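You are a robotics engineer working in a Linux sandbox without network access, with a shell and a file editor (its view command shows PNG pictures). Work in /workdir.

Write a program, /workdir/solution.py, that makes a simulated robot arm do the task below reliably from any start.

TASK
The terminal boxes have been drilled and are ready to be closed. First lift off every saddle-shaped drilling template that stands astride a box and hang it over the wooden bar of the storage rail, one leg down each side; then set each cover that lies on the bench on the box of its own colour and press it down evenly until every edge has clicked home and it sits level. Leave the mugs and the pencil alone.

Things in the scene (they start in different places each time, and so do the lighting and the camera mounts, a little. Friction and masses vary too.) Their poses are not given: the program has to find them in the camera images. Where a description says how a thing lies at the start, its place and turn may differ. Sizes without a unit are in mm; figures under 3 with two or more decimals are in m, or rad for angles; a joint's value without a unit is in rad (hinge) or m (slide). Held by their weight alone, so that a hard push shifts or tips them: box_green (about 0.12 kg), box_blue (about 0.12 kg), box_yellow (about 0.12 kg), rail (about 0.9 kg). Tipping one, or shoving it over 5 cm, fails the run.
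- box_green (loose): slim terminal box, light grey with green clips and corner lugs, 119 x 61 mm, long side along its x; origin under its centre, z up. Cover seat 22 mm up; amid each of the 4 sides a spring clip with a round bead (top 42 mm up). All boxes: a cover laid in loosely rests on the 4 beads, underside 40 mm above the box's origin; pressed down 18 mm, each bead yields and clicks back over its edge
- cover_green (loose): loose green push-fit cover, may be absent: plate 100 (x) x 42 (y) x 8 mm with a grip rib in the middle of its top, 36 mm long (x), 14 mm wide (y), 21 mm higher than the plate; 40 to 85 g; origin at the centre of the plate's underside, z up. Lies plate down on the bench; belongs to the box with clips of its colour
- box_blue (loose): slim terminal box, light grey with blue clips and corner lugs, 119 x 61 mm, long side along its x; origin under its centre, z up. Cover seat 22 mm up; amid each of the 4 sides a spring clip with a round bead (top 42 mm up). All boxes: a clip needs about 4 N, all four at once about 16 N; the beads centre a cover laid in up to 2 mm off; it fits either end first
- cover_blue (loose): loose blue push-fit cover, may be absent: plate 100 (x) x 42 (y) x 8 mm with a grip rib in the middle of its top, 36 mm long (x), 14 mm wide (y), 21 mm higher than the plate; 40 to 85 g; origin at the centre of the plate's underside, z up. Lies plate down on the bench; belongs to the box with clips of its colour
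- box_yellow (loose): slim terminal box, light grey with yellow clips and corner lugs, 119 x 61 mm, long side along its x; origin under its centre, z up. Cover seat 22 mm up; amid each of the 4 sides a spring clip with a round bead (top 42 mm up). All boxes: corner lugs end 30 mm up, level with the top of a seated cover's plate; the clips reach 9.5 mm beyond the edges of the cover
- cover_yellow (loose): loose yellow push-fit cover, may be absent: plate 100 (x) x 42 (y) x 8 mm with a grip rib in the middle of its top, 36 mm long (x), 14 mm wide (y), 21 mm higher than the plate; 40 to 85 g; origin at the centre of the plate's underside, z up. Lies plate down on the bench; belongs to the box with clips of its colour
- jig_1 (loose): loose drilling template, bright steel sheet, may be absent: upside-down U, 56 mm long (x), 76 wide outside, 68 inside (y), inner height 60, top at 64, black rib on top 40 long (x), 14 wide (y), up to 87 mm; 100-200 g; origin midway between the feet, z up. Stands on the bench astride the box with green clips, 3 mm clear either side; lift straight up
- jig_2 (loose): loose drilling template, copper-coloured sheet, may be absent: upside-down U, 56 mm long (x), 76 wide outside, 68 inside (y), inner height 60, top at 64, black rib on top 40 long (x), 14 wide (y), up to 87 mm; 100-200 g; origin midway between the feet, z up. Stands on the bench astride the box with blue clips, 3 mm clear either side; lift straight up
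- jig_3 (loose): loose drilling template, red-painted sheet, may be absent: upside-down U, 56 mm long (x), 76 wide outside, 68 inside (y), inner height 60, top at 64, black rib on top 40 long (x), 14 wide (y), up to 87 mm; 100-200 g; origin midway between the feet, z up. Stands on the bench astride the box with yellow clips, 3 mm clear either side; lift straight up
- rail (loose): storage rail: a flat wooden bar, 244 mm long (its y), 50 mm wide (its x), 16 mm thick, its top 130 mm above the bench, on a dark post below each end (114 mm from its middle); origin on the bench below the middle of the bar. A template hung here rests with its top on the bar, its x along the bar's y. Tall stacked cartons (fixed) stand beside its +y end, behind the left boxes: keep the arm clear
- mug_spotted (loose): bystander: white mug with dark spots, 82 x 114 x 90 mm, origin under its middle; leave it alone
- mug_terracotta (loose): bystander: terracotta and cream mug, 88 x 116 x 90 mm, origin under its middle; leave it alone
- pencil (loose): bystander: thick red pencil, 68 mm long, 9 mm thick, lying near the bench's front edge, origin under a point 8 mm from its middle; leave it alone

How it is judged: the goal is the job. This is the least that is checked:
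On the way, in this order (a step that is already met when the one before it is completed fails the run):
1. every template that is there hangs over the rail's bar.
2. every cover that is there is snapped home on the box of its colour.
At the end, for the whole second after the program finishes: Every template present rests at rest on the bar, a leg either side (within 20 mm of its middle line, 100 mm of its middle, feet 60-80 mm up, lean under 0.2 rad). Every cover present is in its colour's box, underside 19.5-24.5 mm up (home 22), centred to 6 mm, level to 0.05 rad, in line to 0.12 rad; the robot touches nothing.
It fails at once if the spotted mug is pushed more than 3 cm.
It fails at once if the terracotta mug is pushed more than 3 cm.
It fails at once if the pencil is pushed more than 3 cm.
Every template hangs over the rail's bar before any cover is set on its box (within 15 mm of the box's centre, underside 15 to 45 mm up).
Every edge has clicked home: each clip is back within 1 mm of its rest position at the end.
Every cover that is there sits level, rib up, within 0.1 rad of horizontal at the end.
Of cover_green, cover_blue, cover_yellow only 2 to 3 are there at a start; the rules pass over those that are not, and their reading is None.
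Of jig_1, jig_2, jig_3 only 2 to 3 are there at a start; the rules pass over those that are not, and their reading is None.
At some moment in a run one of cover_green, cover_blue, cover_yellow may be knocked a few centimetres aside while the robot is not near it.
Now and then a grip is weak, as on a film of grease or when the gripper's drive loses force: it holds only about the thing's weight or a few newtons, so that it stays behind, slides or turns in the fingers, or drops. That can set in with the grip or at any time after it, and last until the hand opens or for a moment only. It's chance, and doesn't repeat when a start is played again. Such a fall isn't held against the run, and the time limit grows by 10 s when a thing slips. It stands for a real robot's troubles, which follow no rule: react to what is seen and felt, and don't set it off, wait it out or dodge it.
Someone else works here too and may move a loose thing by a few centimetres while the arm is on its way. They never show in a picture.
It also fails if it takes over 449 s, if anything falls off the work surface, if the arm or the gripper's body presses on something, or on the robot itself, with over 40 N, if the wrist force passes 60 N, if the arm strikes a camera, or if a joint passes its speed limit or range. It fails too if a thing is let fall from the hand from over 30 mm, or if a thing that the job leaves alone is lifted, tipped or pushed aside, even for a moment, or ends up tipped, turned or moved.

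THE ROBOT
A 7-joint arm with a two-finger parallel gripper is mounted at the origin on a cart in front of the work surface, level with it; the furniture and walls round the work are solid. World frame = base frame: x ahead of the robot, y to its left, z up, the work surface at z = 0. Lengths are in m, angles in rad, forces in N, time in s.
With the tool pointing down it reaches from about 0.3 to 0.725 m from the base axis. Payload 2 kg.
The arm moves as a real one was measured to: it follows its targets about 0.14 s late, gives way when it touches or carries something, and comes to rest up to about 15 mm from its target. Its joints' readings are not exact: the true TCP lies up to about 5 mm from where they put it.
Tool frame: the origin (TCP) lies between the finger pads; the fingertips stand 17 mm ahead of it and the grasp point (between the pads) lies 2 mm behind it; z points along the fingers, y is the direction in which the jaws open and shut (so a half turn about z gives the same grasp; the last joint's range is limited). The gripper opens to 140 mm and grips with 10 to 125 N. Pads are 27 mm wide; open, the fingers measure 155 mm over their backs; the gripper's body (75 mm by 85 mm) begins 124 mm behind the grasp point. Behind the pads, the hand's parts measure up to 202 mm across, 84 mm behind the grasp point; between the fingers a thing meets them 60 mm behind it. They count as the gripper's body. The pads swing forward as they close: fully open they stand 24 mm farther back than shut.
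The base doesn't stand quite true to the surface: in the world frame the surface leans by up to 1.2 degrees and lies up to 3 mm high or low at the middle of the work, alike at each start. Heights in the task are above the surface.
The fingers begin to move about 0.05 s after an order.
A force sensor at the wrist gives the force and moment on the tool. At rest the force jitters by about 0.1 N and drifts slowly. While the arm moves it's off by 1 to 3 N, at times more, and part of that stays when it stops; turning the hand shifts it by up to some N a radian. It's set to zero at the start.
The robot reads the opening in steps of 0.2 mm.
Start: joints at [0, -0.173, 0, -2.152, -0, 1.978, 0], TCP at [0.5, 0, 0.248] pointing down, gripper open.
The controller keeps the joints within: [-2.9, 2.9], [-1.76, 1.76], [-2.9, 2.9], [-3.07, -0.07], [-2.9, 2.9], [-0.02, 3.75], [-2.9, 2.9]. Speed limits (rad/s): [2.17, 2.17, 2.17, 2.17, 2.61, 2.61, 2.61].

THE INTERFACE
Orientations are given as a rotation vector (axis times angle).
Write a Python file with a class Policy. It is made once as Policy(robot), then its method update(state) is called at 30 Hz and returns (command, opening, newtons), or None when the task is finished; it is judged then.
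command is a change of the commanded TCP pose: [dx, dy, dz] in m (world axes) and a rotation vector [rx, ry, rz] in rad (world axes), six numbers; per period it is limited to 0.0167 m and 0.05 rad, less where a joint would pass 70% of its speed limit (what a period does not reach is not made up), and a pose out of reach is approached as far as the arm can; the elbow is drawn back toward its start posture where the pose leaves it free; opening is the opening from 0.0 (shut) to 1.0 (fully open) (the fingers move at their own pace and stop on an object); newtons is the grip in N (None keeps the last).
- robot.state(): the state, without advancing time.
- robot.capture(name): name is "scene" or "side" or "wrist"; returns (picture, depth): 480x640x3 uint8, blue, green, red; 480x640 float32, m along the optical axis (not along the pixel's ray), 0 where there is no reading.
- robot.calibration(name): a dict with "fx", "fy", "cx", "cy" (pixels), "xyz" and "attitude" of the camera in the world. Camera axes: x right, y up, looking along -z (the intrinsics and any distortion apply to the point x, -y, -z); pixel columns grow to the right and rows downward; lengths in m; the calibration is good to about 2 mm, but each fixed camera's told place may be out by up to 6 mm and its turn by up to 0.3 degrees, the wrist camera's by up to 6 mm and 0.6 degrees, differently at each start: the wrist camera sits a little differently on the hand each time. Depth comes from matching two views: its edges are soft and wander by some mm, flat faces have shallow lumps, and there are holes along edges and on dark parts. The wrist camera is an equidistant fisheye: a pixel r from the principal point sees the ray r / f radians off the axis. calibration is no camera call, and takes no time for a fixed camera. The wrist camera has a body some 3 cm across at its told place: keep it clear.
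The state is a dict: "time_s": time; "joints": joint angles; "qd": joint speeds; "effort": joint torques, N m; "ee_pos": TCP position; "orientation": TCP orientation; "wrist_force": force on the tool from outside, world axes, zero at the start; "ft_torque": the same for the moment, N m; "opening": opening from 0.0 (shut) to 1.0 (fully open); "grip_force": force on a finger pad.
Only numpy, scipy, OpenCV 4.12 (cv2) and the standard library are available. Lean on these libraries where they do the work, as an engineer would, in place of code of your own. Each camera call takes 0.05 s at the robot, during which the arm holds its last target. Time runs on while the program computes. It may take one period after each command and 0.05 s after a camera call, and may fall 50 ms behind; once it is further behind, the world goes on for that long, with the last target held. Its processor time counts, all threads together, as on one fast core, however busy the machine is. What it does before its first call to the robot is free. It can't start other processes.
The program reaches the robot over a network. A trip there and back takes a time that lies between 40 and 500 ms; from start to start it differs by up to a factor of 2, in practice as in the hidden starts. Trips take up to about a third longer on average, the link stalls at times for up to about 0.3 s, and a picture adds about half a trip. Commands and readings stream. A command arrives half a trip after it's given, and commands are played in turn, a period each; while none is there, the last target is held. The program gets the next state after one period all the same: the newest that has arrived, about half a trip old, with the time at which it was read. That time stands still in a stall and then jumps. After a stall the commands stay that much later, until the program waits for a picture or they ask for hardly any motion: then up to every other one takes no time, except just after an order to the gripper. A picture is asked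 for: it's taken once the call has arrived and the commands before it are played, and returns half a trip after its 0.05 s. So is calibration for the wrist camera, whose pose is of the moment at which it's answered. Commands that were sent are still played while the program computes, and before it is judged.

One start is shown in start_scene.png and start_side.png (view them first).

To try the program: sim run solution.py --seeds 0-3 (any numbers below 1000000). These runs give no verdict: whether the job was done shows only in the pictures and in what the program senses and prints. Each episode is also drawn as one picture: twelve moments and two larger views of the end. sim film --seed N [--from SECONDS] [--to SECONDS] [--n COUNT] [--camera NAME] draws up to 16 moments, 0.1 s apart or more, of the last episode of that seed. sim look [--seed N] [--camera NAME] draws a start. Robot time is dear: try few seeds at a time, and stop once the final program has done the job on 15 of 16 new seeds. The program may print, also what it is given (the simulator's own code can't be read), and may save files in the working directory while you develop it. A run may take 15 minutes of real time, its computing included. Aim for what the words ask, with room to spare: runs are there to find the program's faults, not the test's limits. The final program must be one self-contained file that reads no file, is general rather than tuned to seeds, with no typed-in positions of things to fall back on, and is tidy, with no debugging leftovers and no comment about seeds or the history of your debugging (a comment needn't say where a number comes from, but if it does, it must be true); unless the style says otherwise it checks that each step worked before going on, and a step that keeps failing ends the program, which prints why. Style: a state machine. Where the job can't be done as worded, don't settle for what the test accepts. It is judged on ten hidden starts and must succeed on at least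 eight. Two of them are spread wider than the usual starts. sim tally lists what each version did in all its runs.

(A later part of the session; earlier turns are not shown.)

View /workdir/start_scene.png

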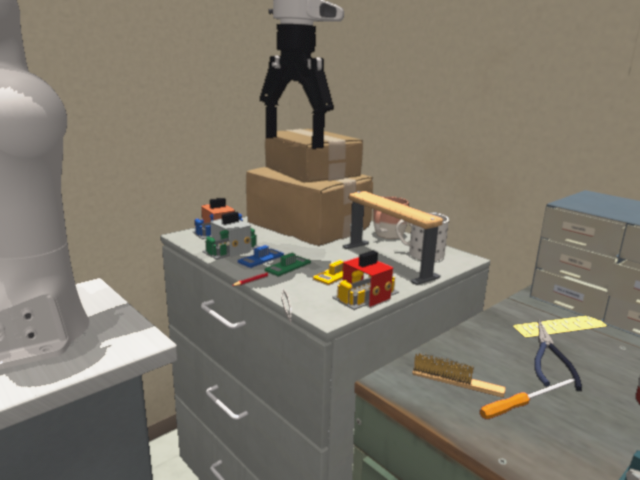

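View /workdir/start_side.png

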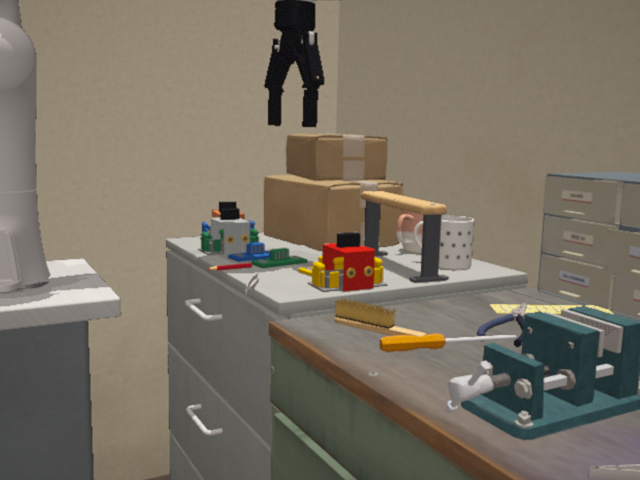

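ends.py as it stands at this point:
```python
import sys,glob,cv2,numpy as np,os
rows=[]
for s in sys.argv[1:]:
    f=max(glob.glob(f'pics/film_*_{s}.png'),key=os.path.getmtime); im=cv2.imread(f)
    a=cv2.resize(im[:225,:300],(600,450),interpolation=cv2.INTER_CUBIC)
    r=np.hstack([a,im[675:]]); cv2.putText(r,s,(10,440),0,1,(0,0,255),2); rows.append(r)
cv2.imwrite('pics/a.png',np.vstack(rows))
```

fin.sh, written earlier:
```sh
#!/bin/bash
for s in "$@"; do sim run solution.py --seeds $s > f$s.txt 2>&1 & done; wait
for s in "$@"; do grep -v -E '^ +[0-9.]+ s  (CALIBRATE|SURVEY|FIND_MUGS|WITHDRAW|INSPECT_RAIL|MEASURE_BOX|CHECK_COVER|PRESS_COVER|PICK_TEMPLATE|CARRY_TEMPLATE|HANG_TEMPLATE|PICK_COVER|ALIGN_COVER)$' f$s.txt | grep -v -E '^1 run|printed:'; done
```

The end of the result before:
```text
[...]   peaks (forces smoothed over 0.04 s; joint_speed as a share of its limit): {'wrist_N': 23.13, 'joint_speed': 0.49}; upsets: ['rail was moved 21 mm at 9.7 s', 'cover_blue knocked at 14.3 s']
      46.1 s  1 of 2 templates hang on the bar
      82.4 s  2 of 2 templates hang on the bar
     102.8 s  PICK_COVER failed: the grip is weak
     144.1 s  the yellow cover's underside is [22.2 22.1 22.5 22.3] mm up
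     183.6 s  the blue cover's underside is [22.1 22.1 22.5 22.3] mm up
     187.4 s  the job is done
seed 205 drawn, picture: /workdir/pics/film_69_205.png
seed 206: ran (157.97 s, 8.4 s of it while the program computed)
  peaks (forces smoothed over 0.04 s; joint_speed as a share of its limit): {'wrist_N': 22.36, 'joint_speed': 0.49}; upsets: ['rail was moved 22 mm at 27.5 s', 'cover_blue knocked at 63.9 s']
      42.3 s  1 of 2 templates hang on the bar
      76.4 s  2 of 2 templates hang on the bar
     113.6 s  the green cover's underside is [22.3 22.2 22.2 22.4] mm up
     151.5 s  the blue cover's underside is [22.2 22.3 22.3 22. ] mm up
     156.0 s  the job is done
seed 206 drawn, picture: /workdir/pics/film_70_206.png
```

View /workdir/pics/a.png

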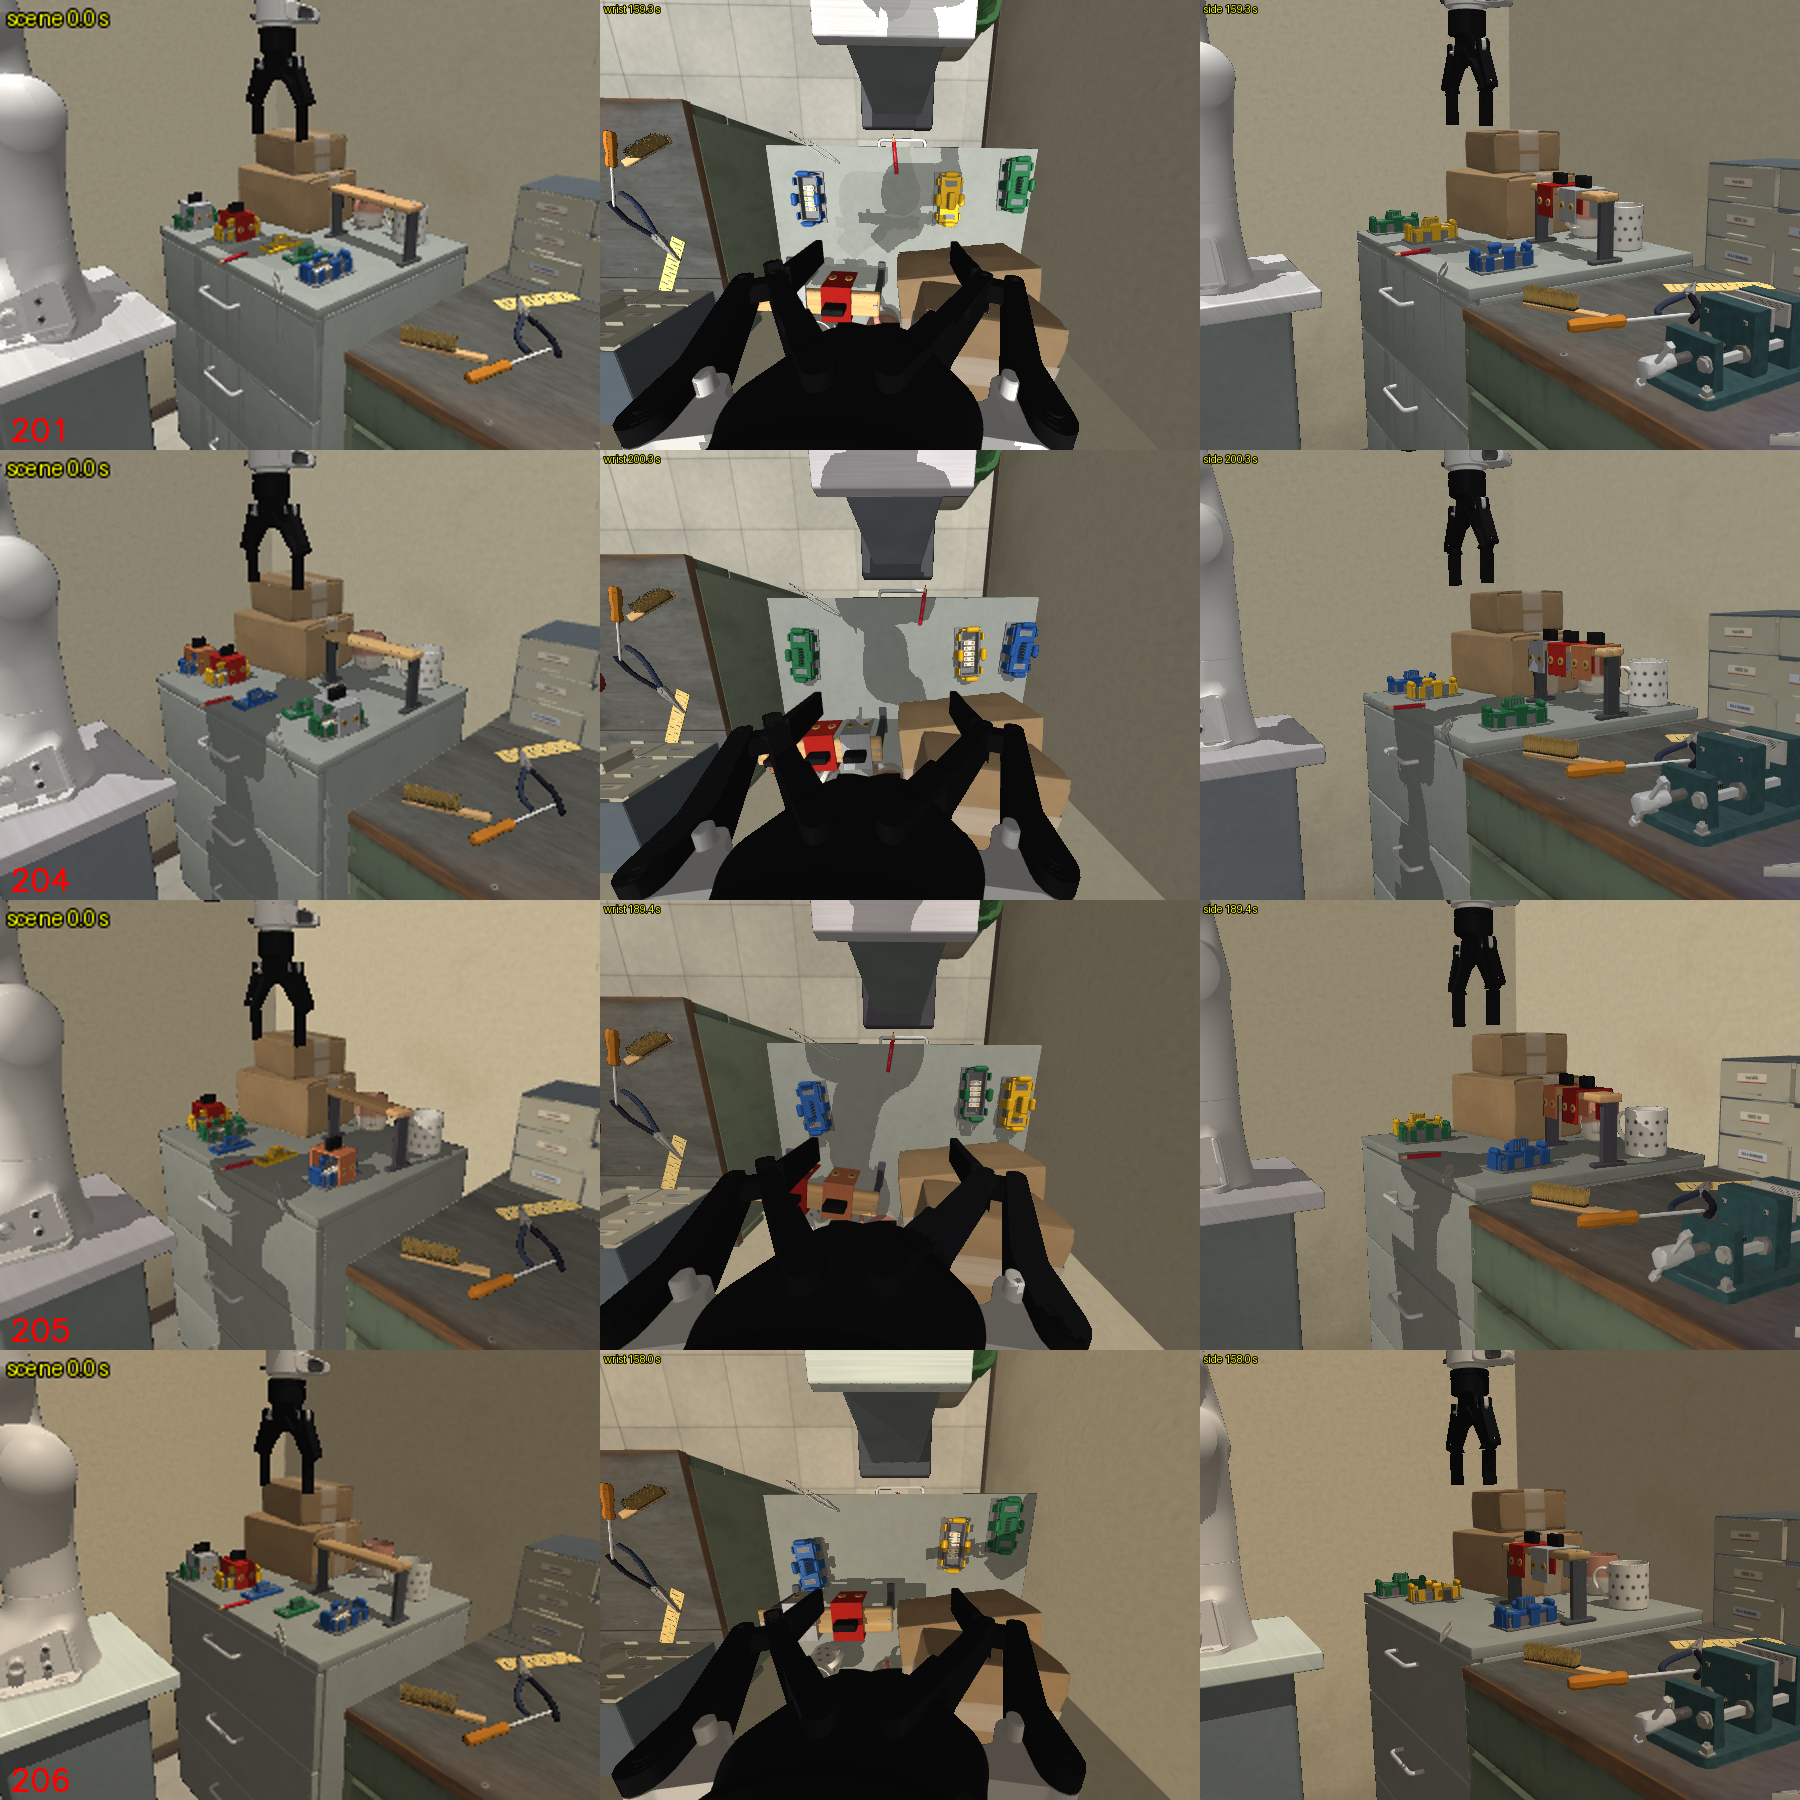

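```bash
cd /workdir && ./fin.sh 207 208 209 210 && python3 ends.py 207 208 209 210
```

View /workdir/pics/a.png

```text
seed 207: ran (253.42 s, 11.56 s of it while the program computed)
  peaks (forces smoothed over 0.04 s; joint_speed as a share of its limit): {'wrist_N': 22.94, 'joint_speed': 0.49}; upsets: ['rail was moved 16 mm at 9.0 s', 'cover_blue knocked at 49.1 s']
      46.2 s  1 of 3 templates hang on the bar
      79.3 s  2 of 3 templates hang on the bar
      96.0 s  PICK_TEMPLATE failed: the thing slides in the fingers
     134.4 s  3 of 3 templates hang on the bar
     174.9 s  the green cover's underside is [22.3 22.2 22.2 22.2] mm up
     212.2 s  the blue cover's underside is [22.3 22.3 22.4 22.1] mm up
     248.0 s  the yellow cover's underside is [22.3 22.2 22.5 22.3] mm up
     251.7 s  the job is done
seed 207 drawn, picture: /workdir/pics/film_73_207.png
seed 208: ran (213.5 s, 10.12 s of it while the program computed)
  peaks (forces smoothed over 0.04 s; joint_speed as a share of its limit): {'wrist_N': 23.13, 'joint_speed': 0.49}; upsets: ['cover_blue knocked at 34.1 s']
      47.5 s  1 of 3 templates hang on the bar
      84.7 s  2 of 3 templates hang on the bar
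     123.9 s  3 of 3 templates hang on the bar
     168.4 s  the blue cover's underside is [22.5 22.2 22.5 22.2] mm up
     207.1 s  the yellow cover's underside is [22.5 22.3 22.4 22.4] mm up
     211.5 s  the job is done
seed 208 drawn, picture: /workdir/pics/film_74_208.png
seed 209: ran (176.79 s, 8.41 s of it while the program computed)
  peaks (forces smoothed over 0.04 s; joint_speed as a share of its limit): {'wrist_N': 23.27, 'joint_speed': 0.49}
      48.6 s  1 of 2 templates hang on the bar
      88.3 s  2 of 2 templates hang on the bar
     129.8 s  the green cover's underside is [22.4 22.2 22.4 22.5] mm up
     170.5 s  the blue cover's underside is [22.3 22.4 22.4 22.3] mm up
     174.7 s  the job is done
seed 209 drawn, picture: /workdir/pics/film_72_209.png
seed 210: ran (174.79 s, 8.74 s of it while the program computed)
  peaks (forces smoothed over 0.04 s; joint_speed as a share of its limit): {'wrist_N': 22.37, 'joint_speed': 0.58}; upsets: ['rail was moved 23 mm at 8.5 s', 'cover_green knocked at 45.1 s']
      42.9 s  1 of 2 templates hang on the bar
      77.9 s  2 of 2 templates hang on the bar
     116.5 s  the yellow cover's underside is [22.5 22.4 22.4 22.5] mm up
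     125.4 s  DRAW_OUT_COVER
     168.4 s  the green cover's underside is [22.6 22.5 22.4 22.5] mm up
     172.8 s  the job is done
seed 210 drawn, picture: /workdir/pics/film_75_210.png
```

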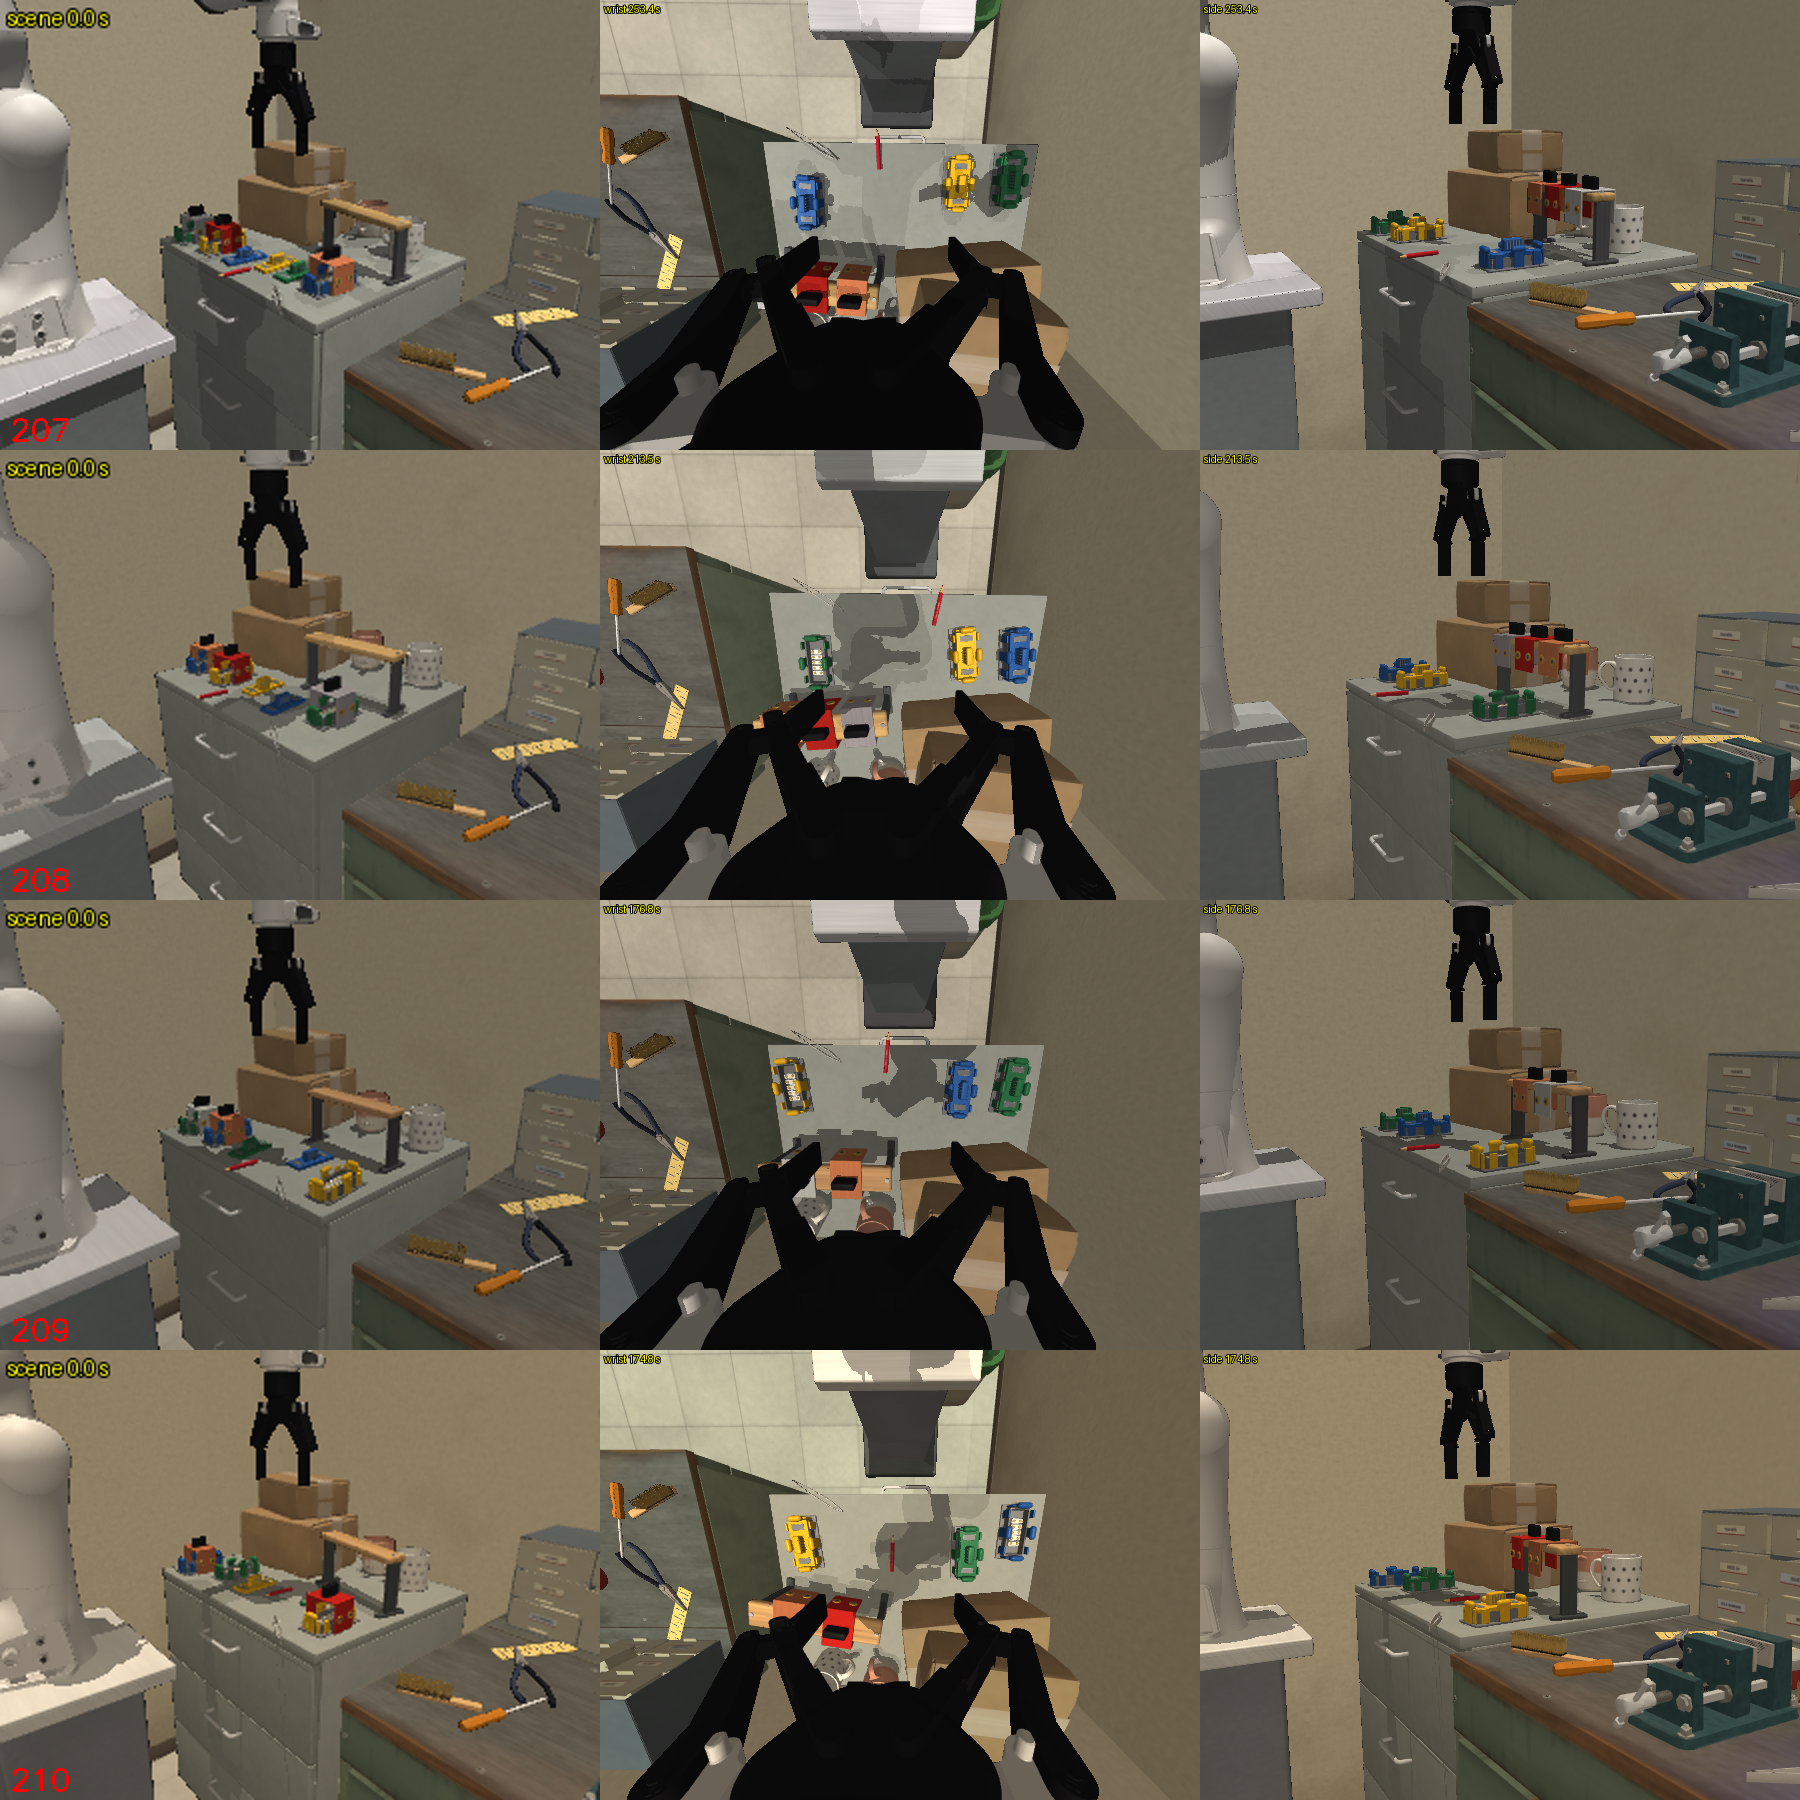

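```bash
cd /workdir && f=$(sim film --seed 210 --from 124 --to 172 --n 4 --camera scene | grep -o '/workdir.*png'); python3 - "$f" <<'E'
import cv2,sys,numpy as np
im=cv2.imread(sys.argv[1]); print(im.shape); cv2.imwrite('pics/b.png',cv2.resize(im,None,fx=1.5,fy=1.5,interpolation=cv2.INTER_CUBIC))
E
./fin.sh 211 212 213 214 && python3 ends.py 211 212 213 214
```

View /workdir/pics/b.png

View /workdir/pics/a.png

```text
(900, 1200, 3)
seed 211: ran (207.47 s, 11.75 s of it while the program computed)
  peaks (forces smoothed over 0.04 s; joint_speed as a share of its limit): {'wrist_N': 23.43, 'joint_speed': 0.49}; upsets: ['rail was moved 22 mm at 8.6 s', 'cover_yellow knocked at 31.5 s']
      44.4 s  1 of 2 templates hang on the bar
      74.2 s  a leg meets something 89 mm up
      90.4 s  2 of 2 templates hang on the bar
     128.0 s  the green cover's underside is [22.2 22.4 22.6 22.5] mm up
     147.3 s  PICK_COVER failed: the thing slides in the fingers
     166.1 s  PICK_COVER failed: the grip is weak
     201.7 s  the yellow cover's underside is [22.4 22.6 22.5 22.2] mm up
     205.5 s  the job is done
seed 211 drawn, picture: /workdir/pics/film_78_211.png
seed 212: ran (201.67 s, 10.43 s of it while the program computed)
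  peaks (forces smoothed over 0.04 s; joint_speed as a share of its limit): {'wrist_N': 23.37, 'joint_speed': 0.49}
      45.8 s  1 of 3 templates hang on the bar
      80.5 s  2 of 3 templates hang on the bar
     118.5 s  3 of 3 templates hang on the bar
     159.4 s  the green cover's underside is [22.4 22.5 22.7 22.5] mm up
     195.7 s  the blue cover's underside is [22.2 22.6 22.6 22.5] mm up
     199.7 s  the job is done
seed 212 drawn, picture: /workdir/pics/film_77_212.png
seed 213: ran (204.36 s, 11.06 s of it while the program computed)
  peaks (forces smoothed over 0.04 s; joint_speed as a share of its limit): {'wrist_N': 22.34, 'joint_speed': 0.49}
      41.6 s  1 of 2 templates hang on the bar
      75.3 s  2 of 2 templates hang on the bar
      94.2 s  PICK_COVER failed: the grip is weak
     129.7 s  the yellow cover's underside is [22.3 22.5 22.4 22.6] mm up
     165.8 s  the blue cover's underside is [22.6 22.5 22.4 22.6] mm up
     199.1 s  the green cover's underside is [22.2 22.4 22.4 22.6] mm up
     202.6 s  the job is done
seed 213 drawn, picture: /workdir/pics/film_76_213.png
seed 214: ran (219.32 s, 11.72 s of it while the program computed)
  peaks (forces smoothed over 0.04 s; joint_speed as a share of its limit): {'wrist_N': 23.66, 'joint_speed': 0.49}; upsets: ['rail was moved 24 mm at 10.4 s', 'cover_yellow knocked at 36.8 s']
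      50.5 s  1 of 2 templates hang on the bar
      88.4 s  2 of 2 templates hang on the bar
     111.2 s  PICK_COVER failed: the thing slides in the fingers
     131.6 s  PICK_COVER failed: the grip is weak
     174.6 s  the blue cover's underside is [22.5 22.1 22.5 22.3] mm up
     213.5 s  the yellow cover's underside is [22.3 22.4 22.3 22.3] mm up
     217.3 s  the job is done
seed 214 drawn, picture: /workdir/pics/film_79_214.png
```

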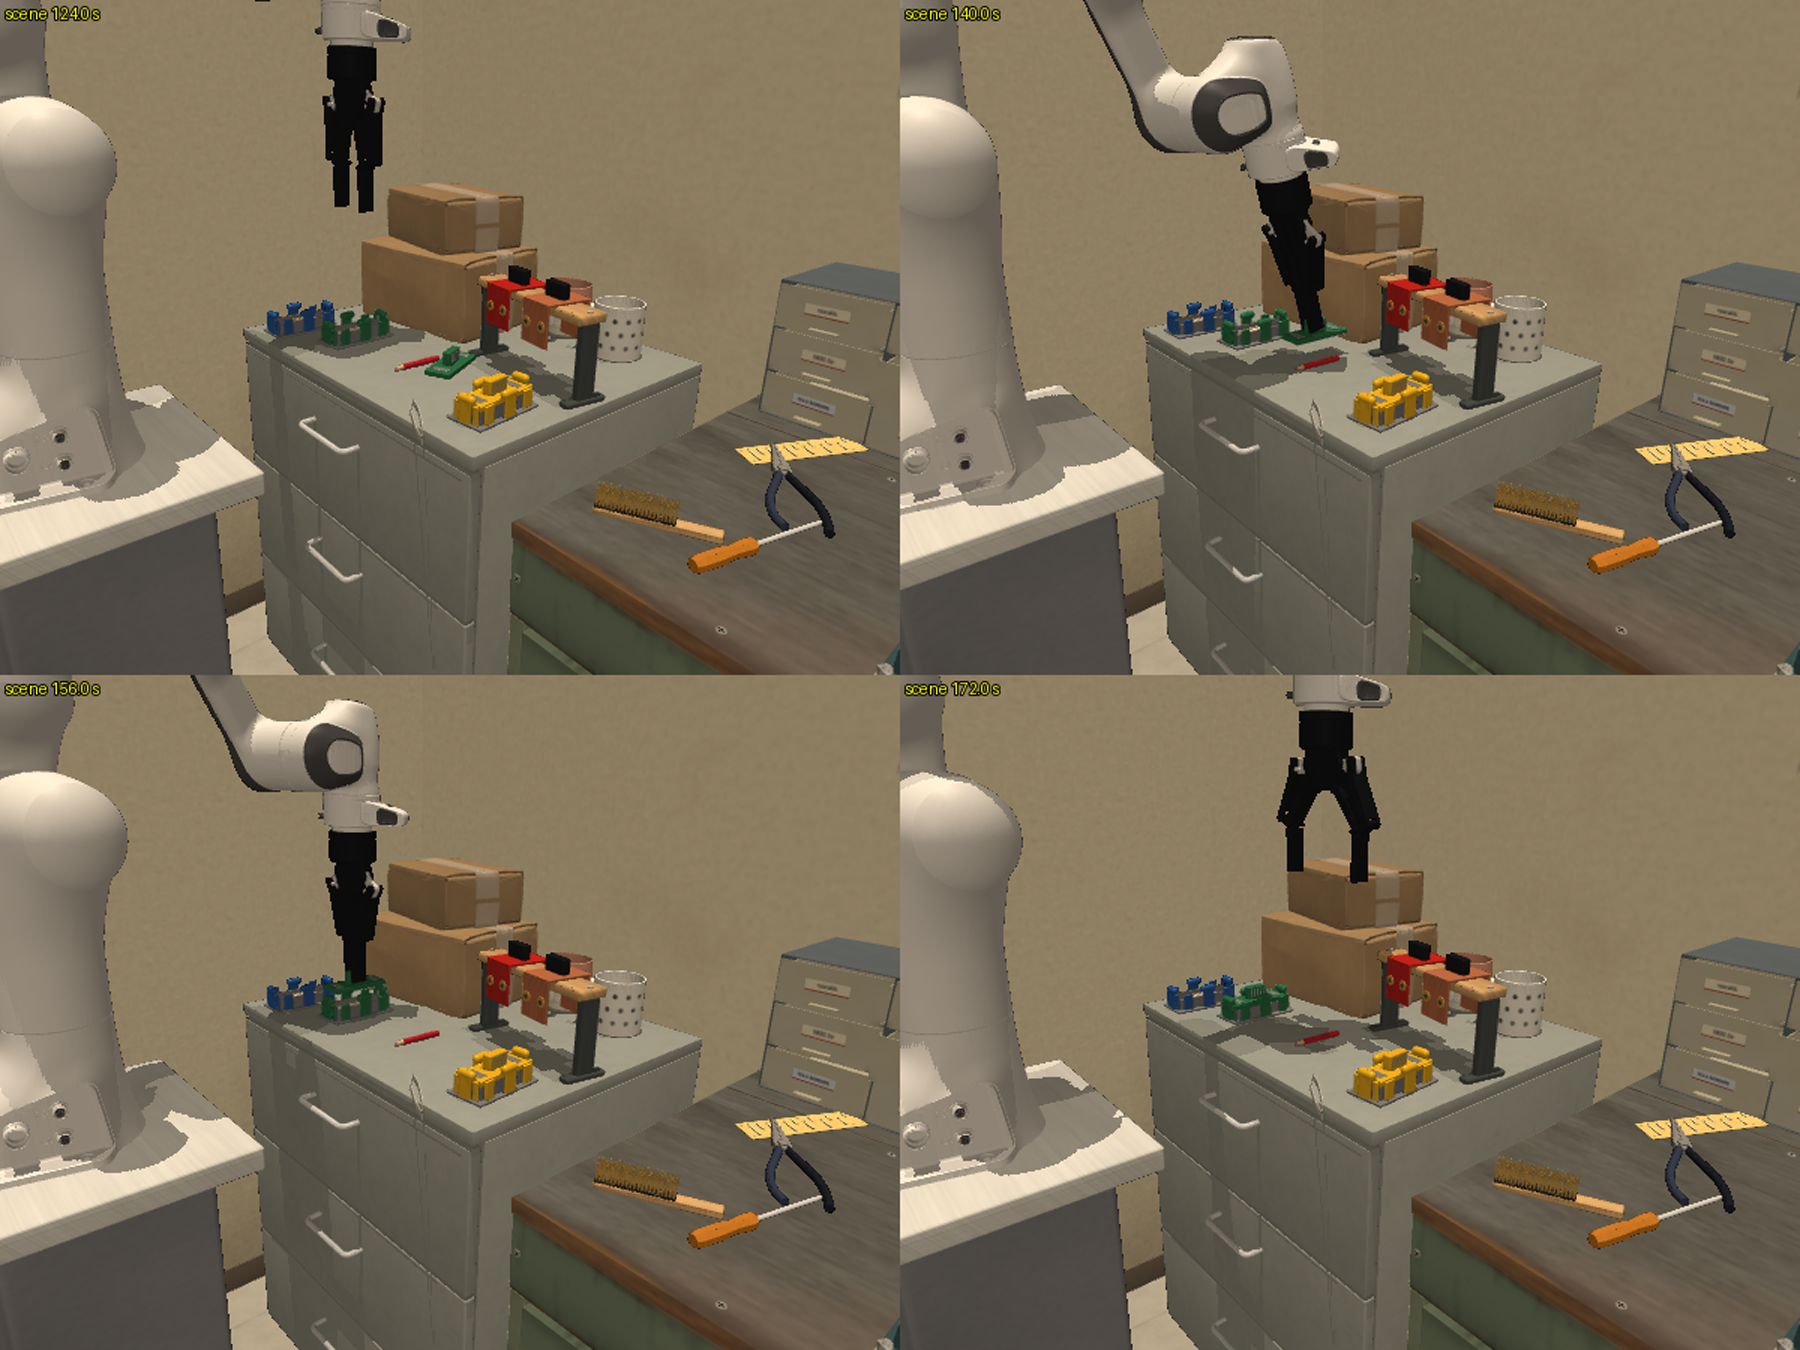

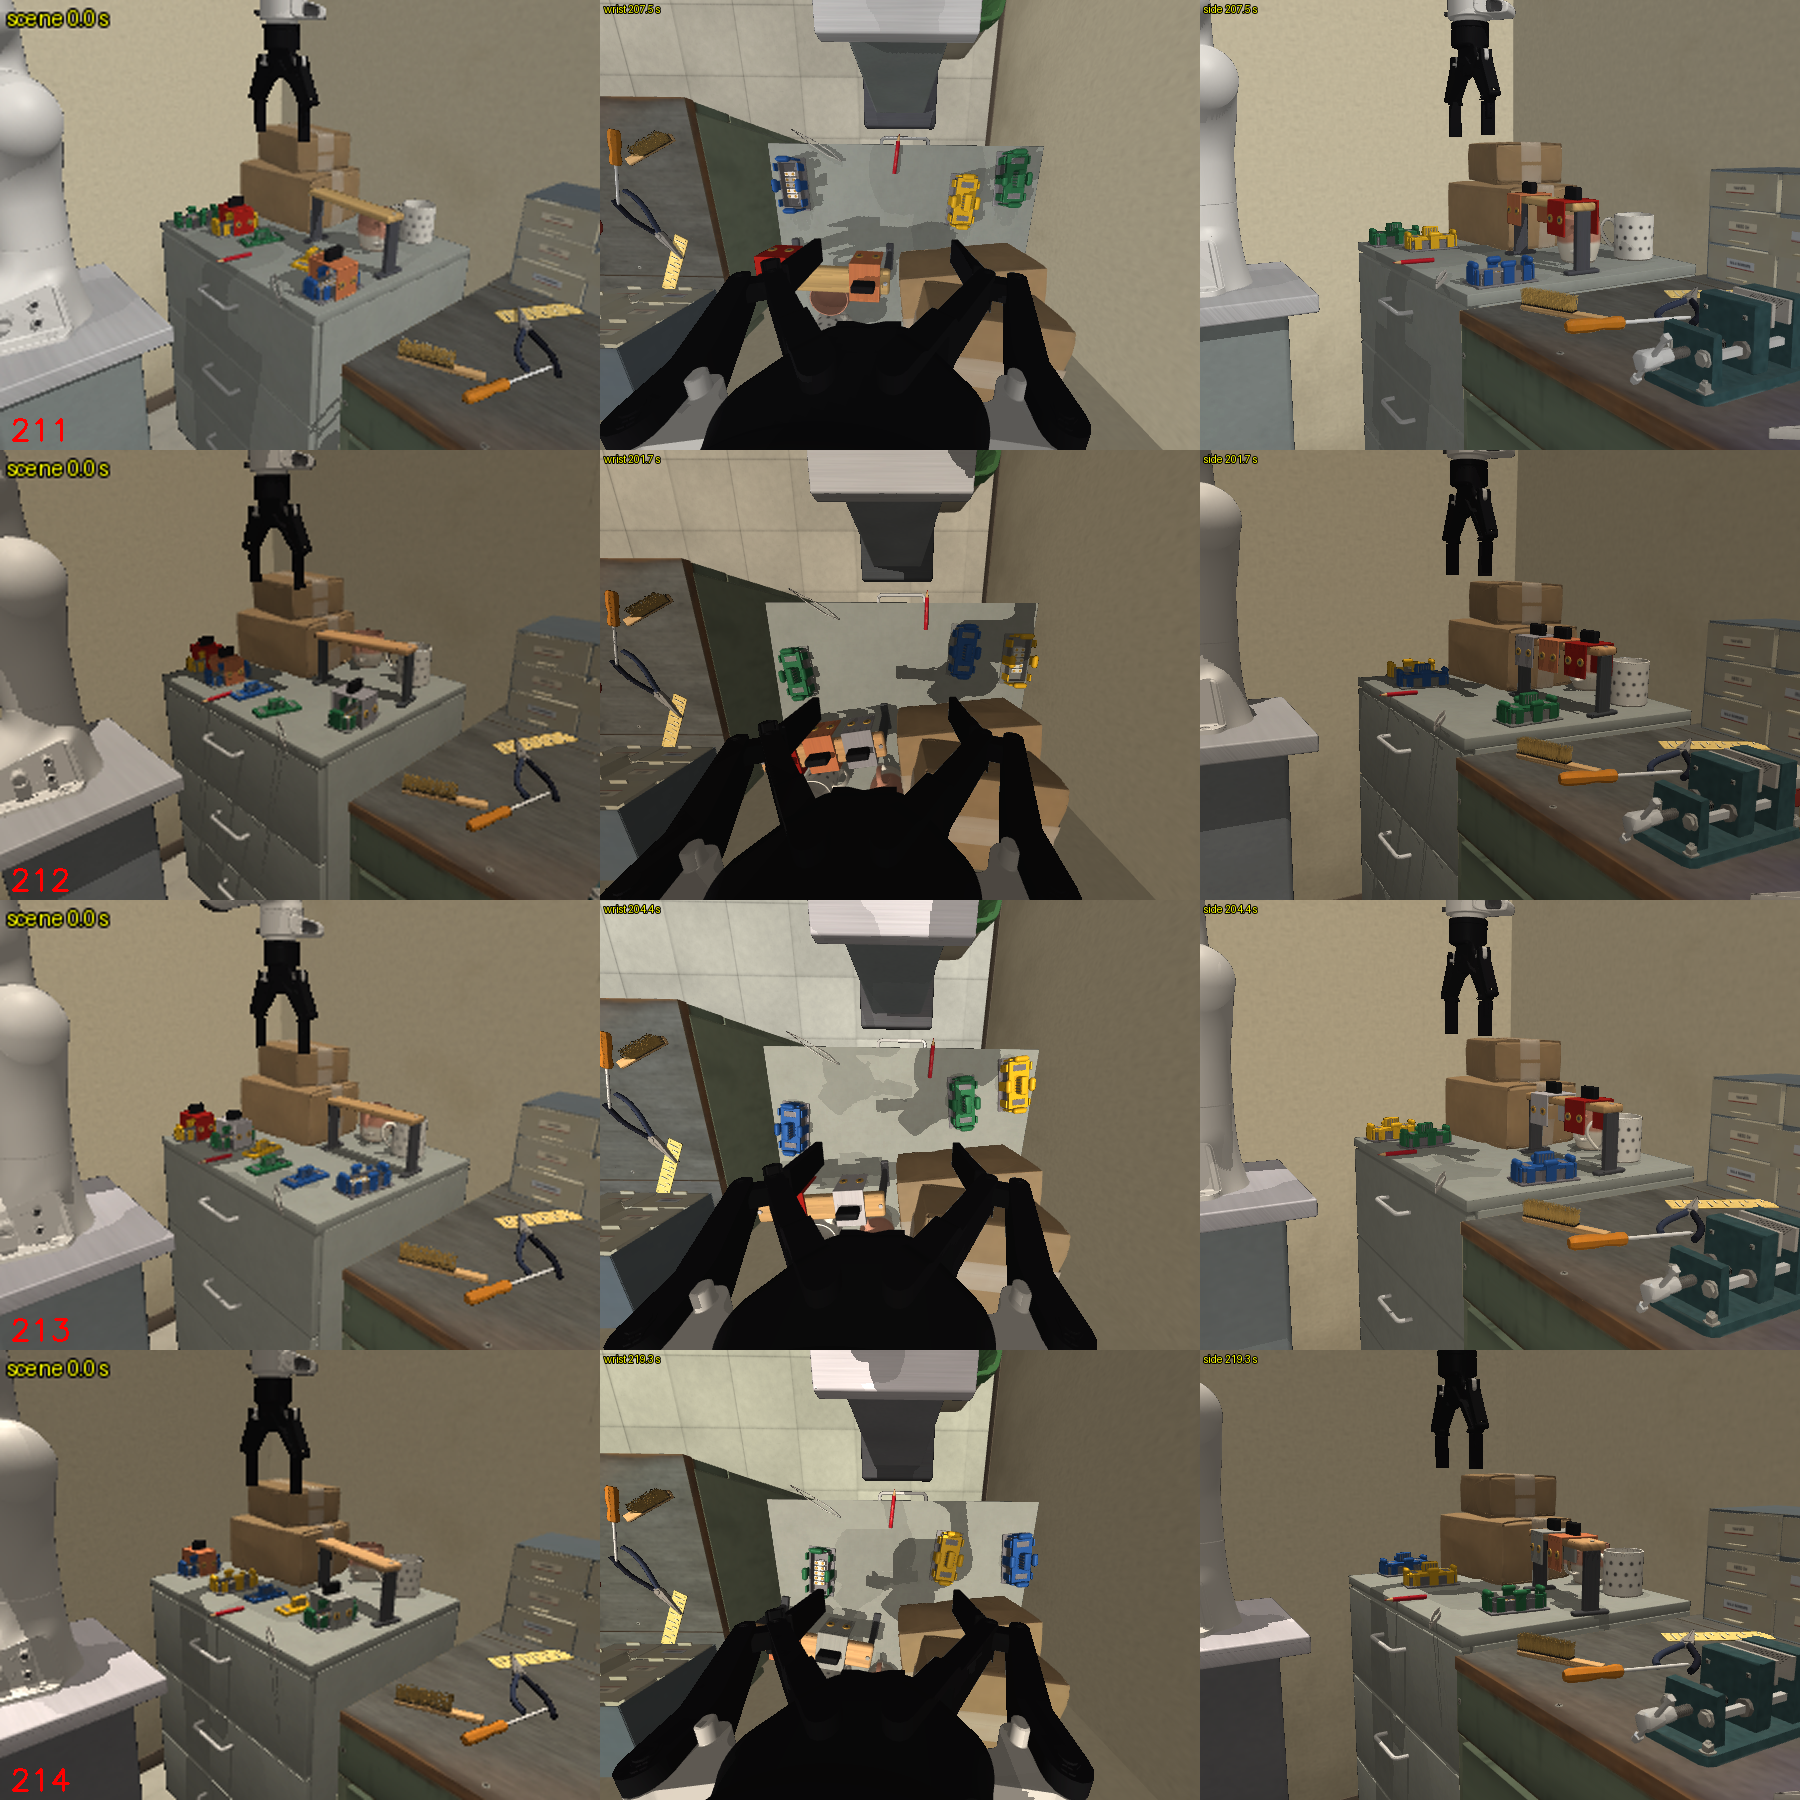

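```bash
cd /workdir && md5sum solution.py; f=$(sim film --seed 211 --from 70 --to 76 --n 4 --camera side | grep -o '/workdir.*png'); g=$(sim film --seed 211 --from 14.5 --to 14.6 --n 1 --camera wrist | grep -o '/workdir.*png'); h=$(sim film --seed 211 --from 60 --to 207 --n 4 --camera scene | grep -o '/workdir.*png'); python3 - "$f" "$g" "$h" <<'E'
import cv2,sys,numpy as np
a,b,c=[cv2.imread(p) for p in sys.argv[1:]]; print(a.shape,b.shape,c.shape)
def row(im,x,y): return np.hstack([cv2.resize(im[r*450+y:r*450+y+150,k*600+x:k*600+x+150],None,fx=3,fy=3,interpolation=cv2.INTER_CUBIC) for r in(0,1) for k in(0,1)])
w=np.zeros((450,1800,3),np.uint8); b=cv2.resize(b,None,fx=450/b.shape[0],fy=450/b.shape[0]); w[:,:min(b.shape[1],1800)]=b[:,:1800]
cv2.imwrite('pics/b.png',np.vstack([row(a,310,140),row(c,300,150),w]))
E
sed -n 4,24p f211.txt
```

View /workdir/pics/b.png

```text
f68d1a6acad66d71aa9d0ec0b8e12bd4  solution.py
(900, 1200, 3) (450, 1200, 3) (900, 1200, 3)
       1.0 s  CALIBRATE
       3.8 s  LOCATE_RAIL
      13.0 s  SURVEY
      16.8 s  PICK_TEMPLATE
      28.2 s  CARRY_TEMPLATE
      32.0 s  HANG_TEMPLATE
      42.1 s  INSPECT_RAIL
      44.4 s  1 of 2 templates hang on the bar
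      46.7 s  SURVEY
      48.8 s  PICK_TEMPLATE
      60.0 s  CARRY_TEMPLATE
      64.4 s  HANG_TEMPLATE
      74.2 s  a leg meets something 89 mm up
      78.0 s  HANG_TEMPLATE
      87.8 s  INSPECT_RAIL
      90.4 s  2 of 2 templates hang on the bar
      92.7 s  SURVEY
      95.0 s  MEASURE_BOX
     100.8 s  PICK_COVER
     111.2 s  ALIGN_COVER
     118.7 s  PRESS_COVER
```

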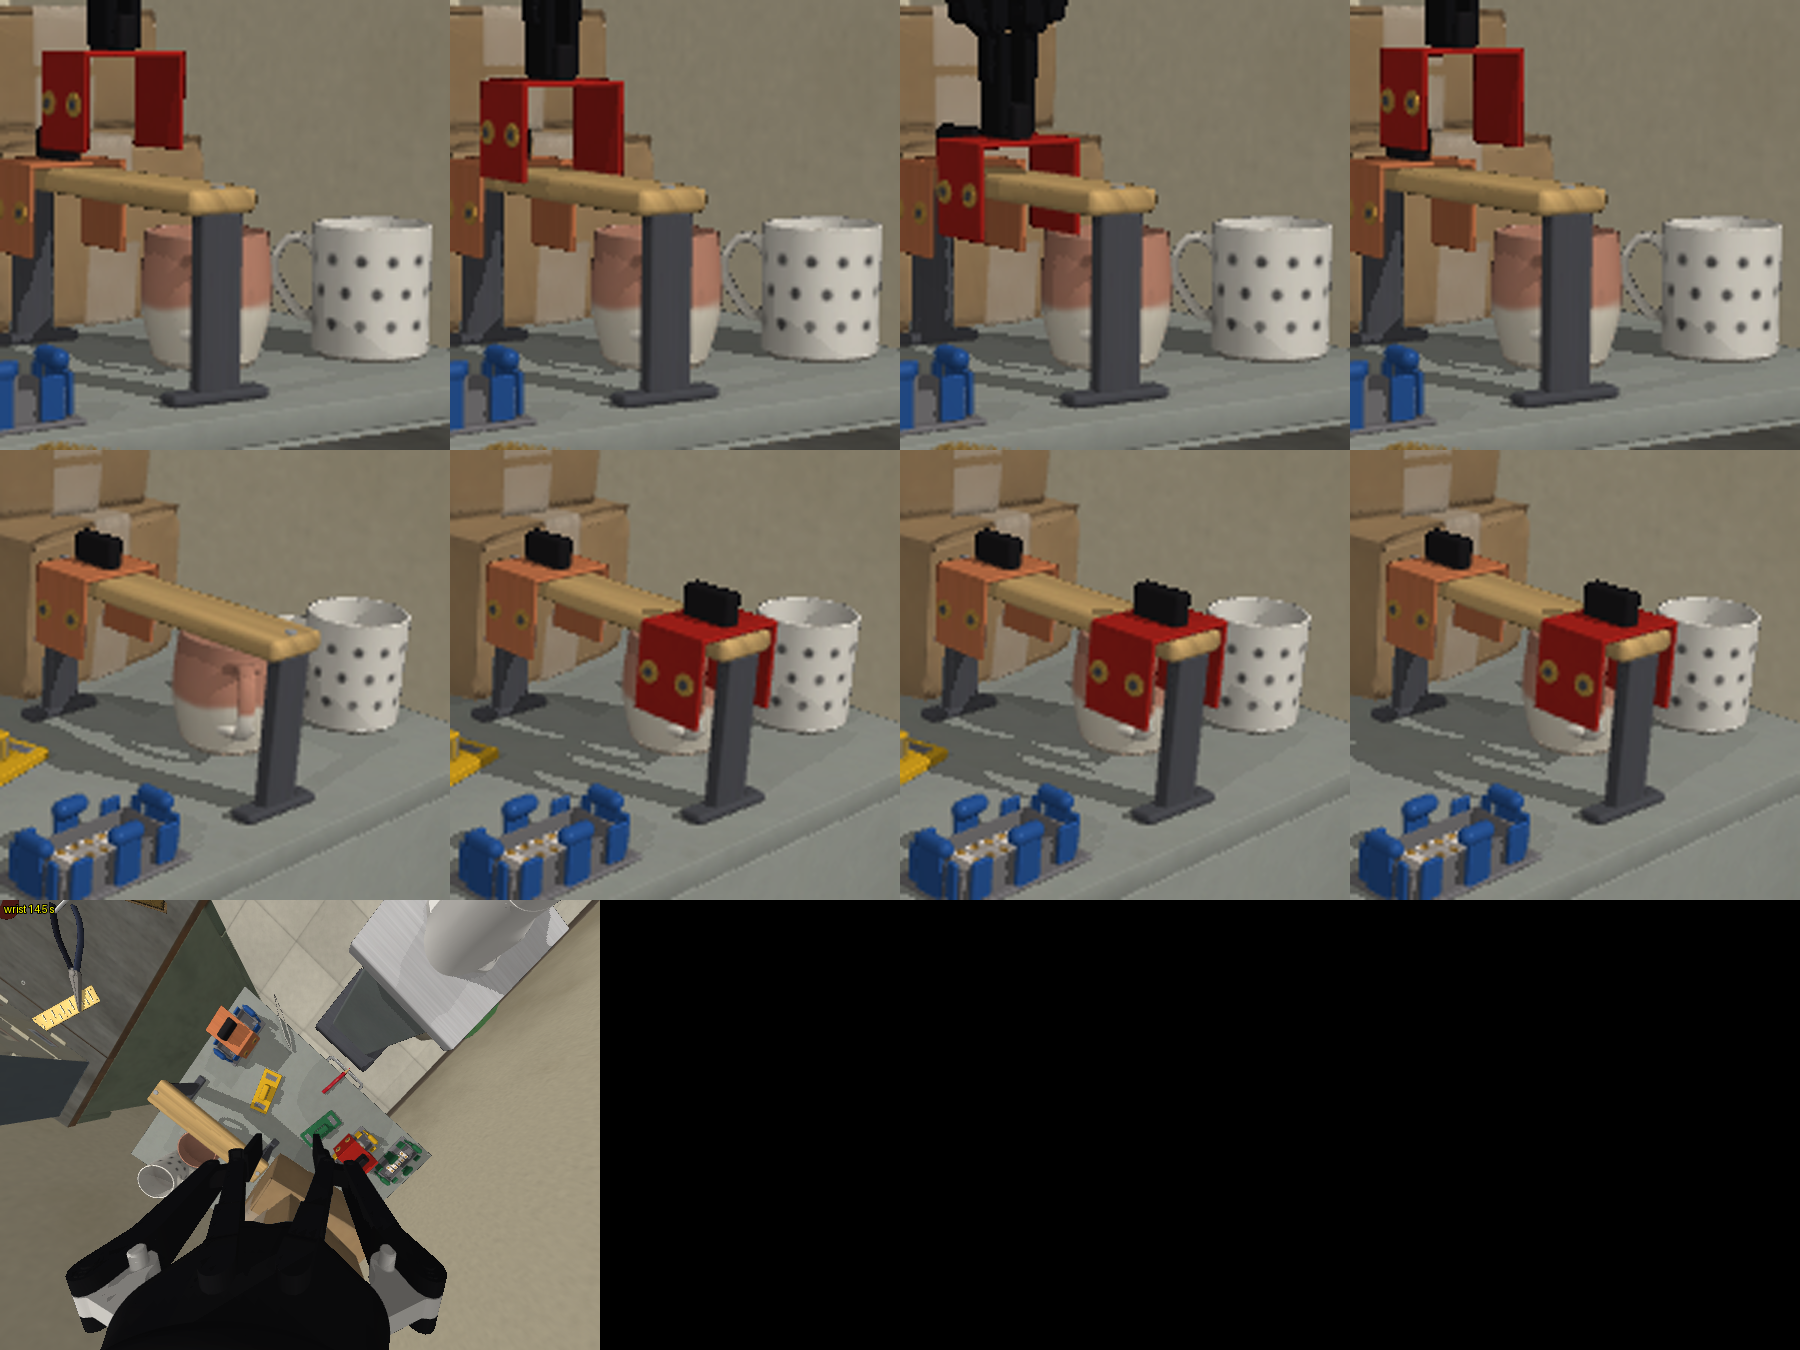

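```bash
cd /workdir && ./fin.sh 215 216 217 && ./fin.sh 218 219 && python3 ends.py 215 216 217 218 219; md5sum solution.py; sim tally | tail -8
```

View /workdir/pics/a.png

```text
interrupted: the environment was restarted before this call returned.
```

```text
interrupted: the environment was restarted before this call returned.
```

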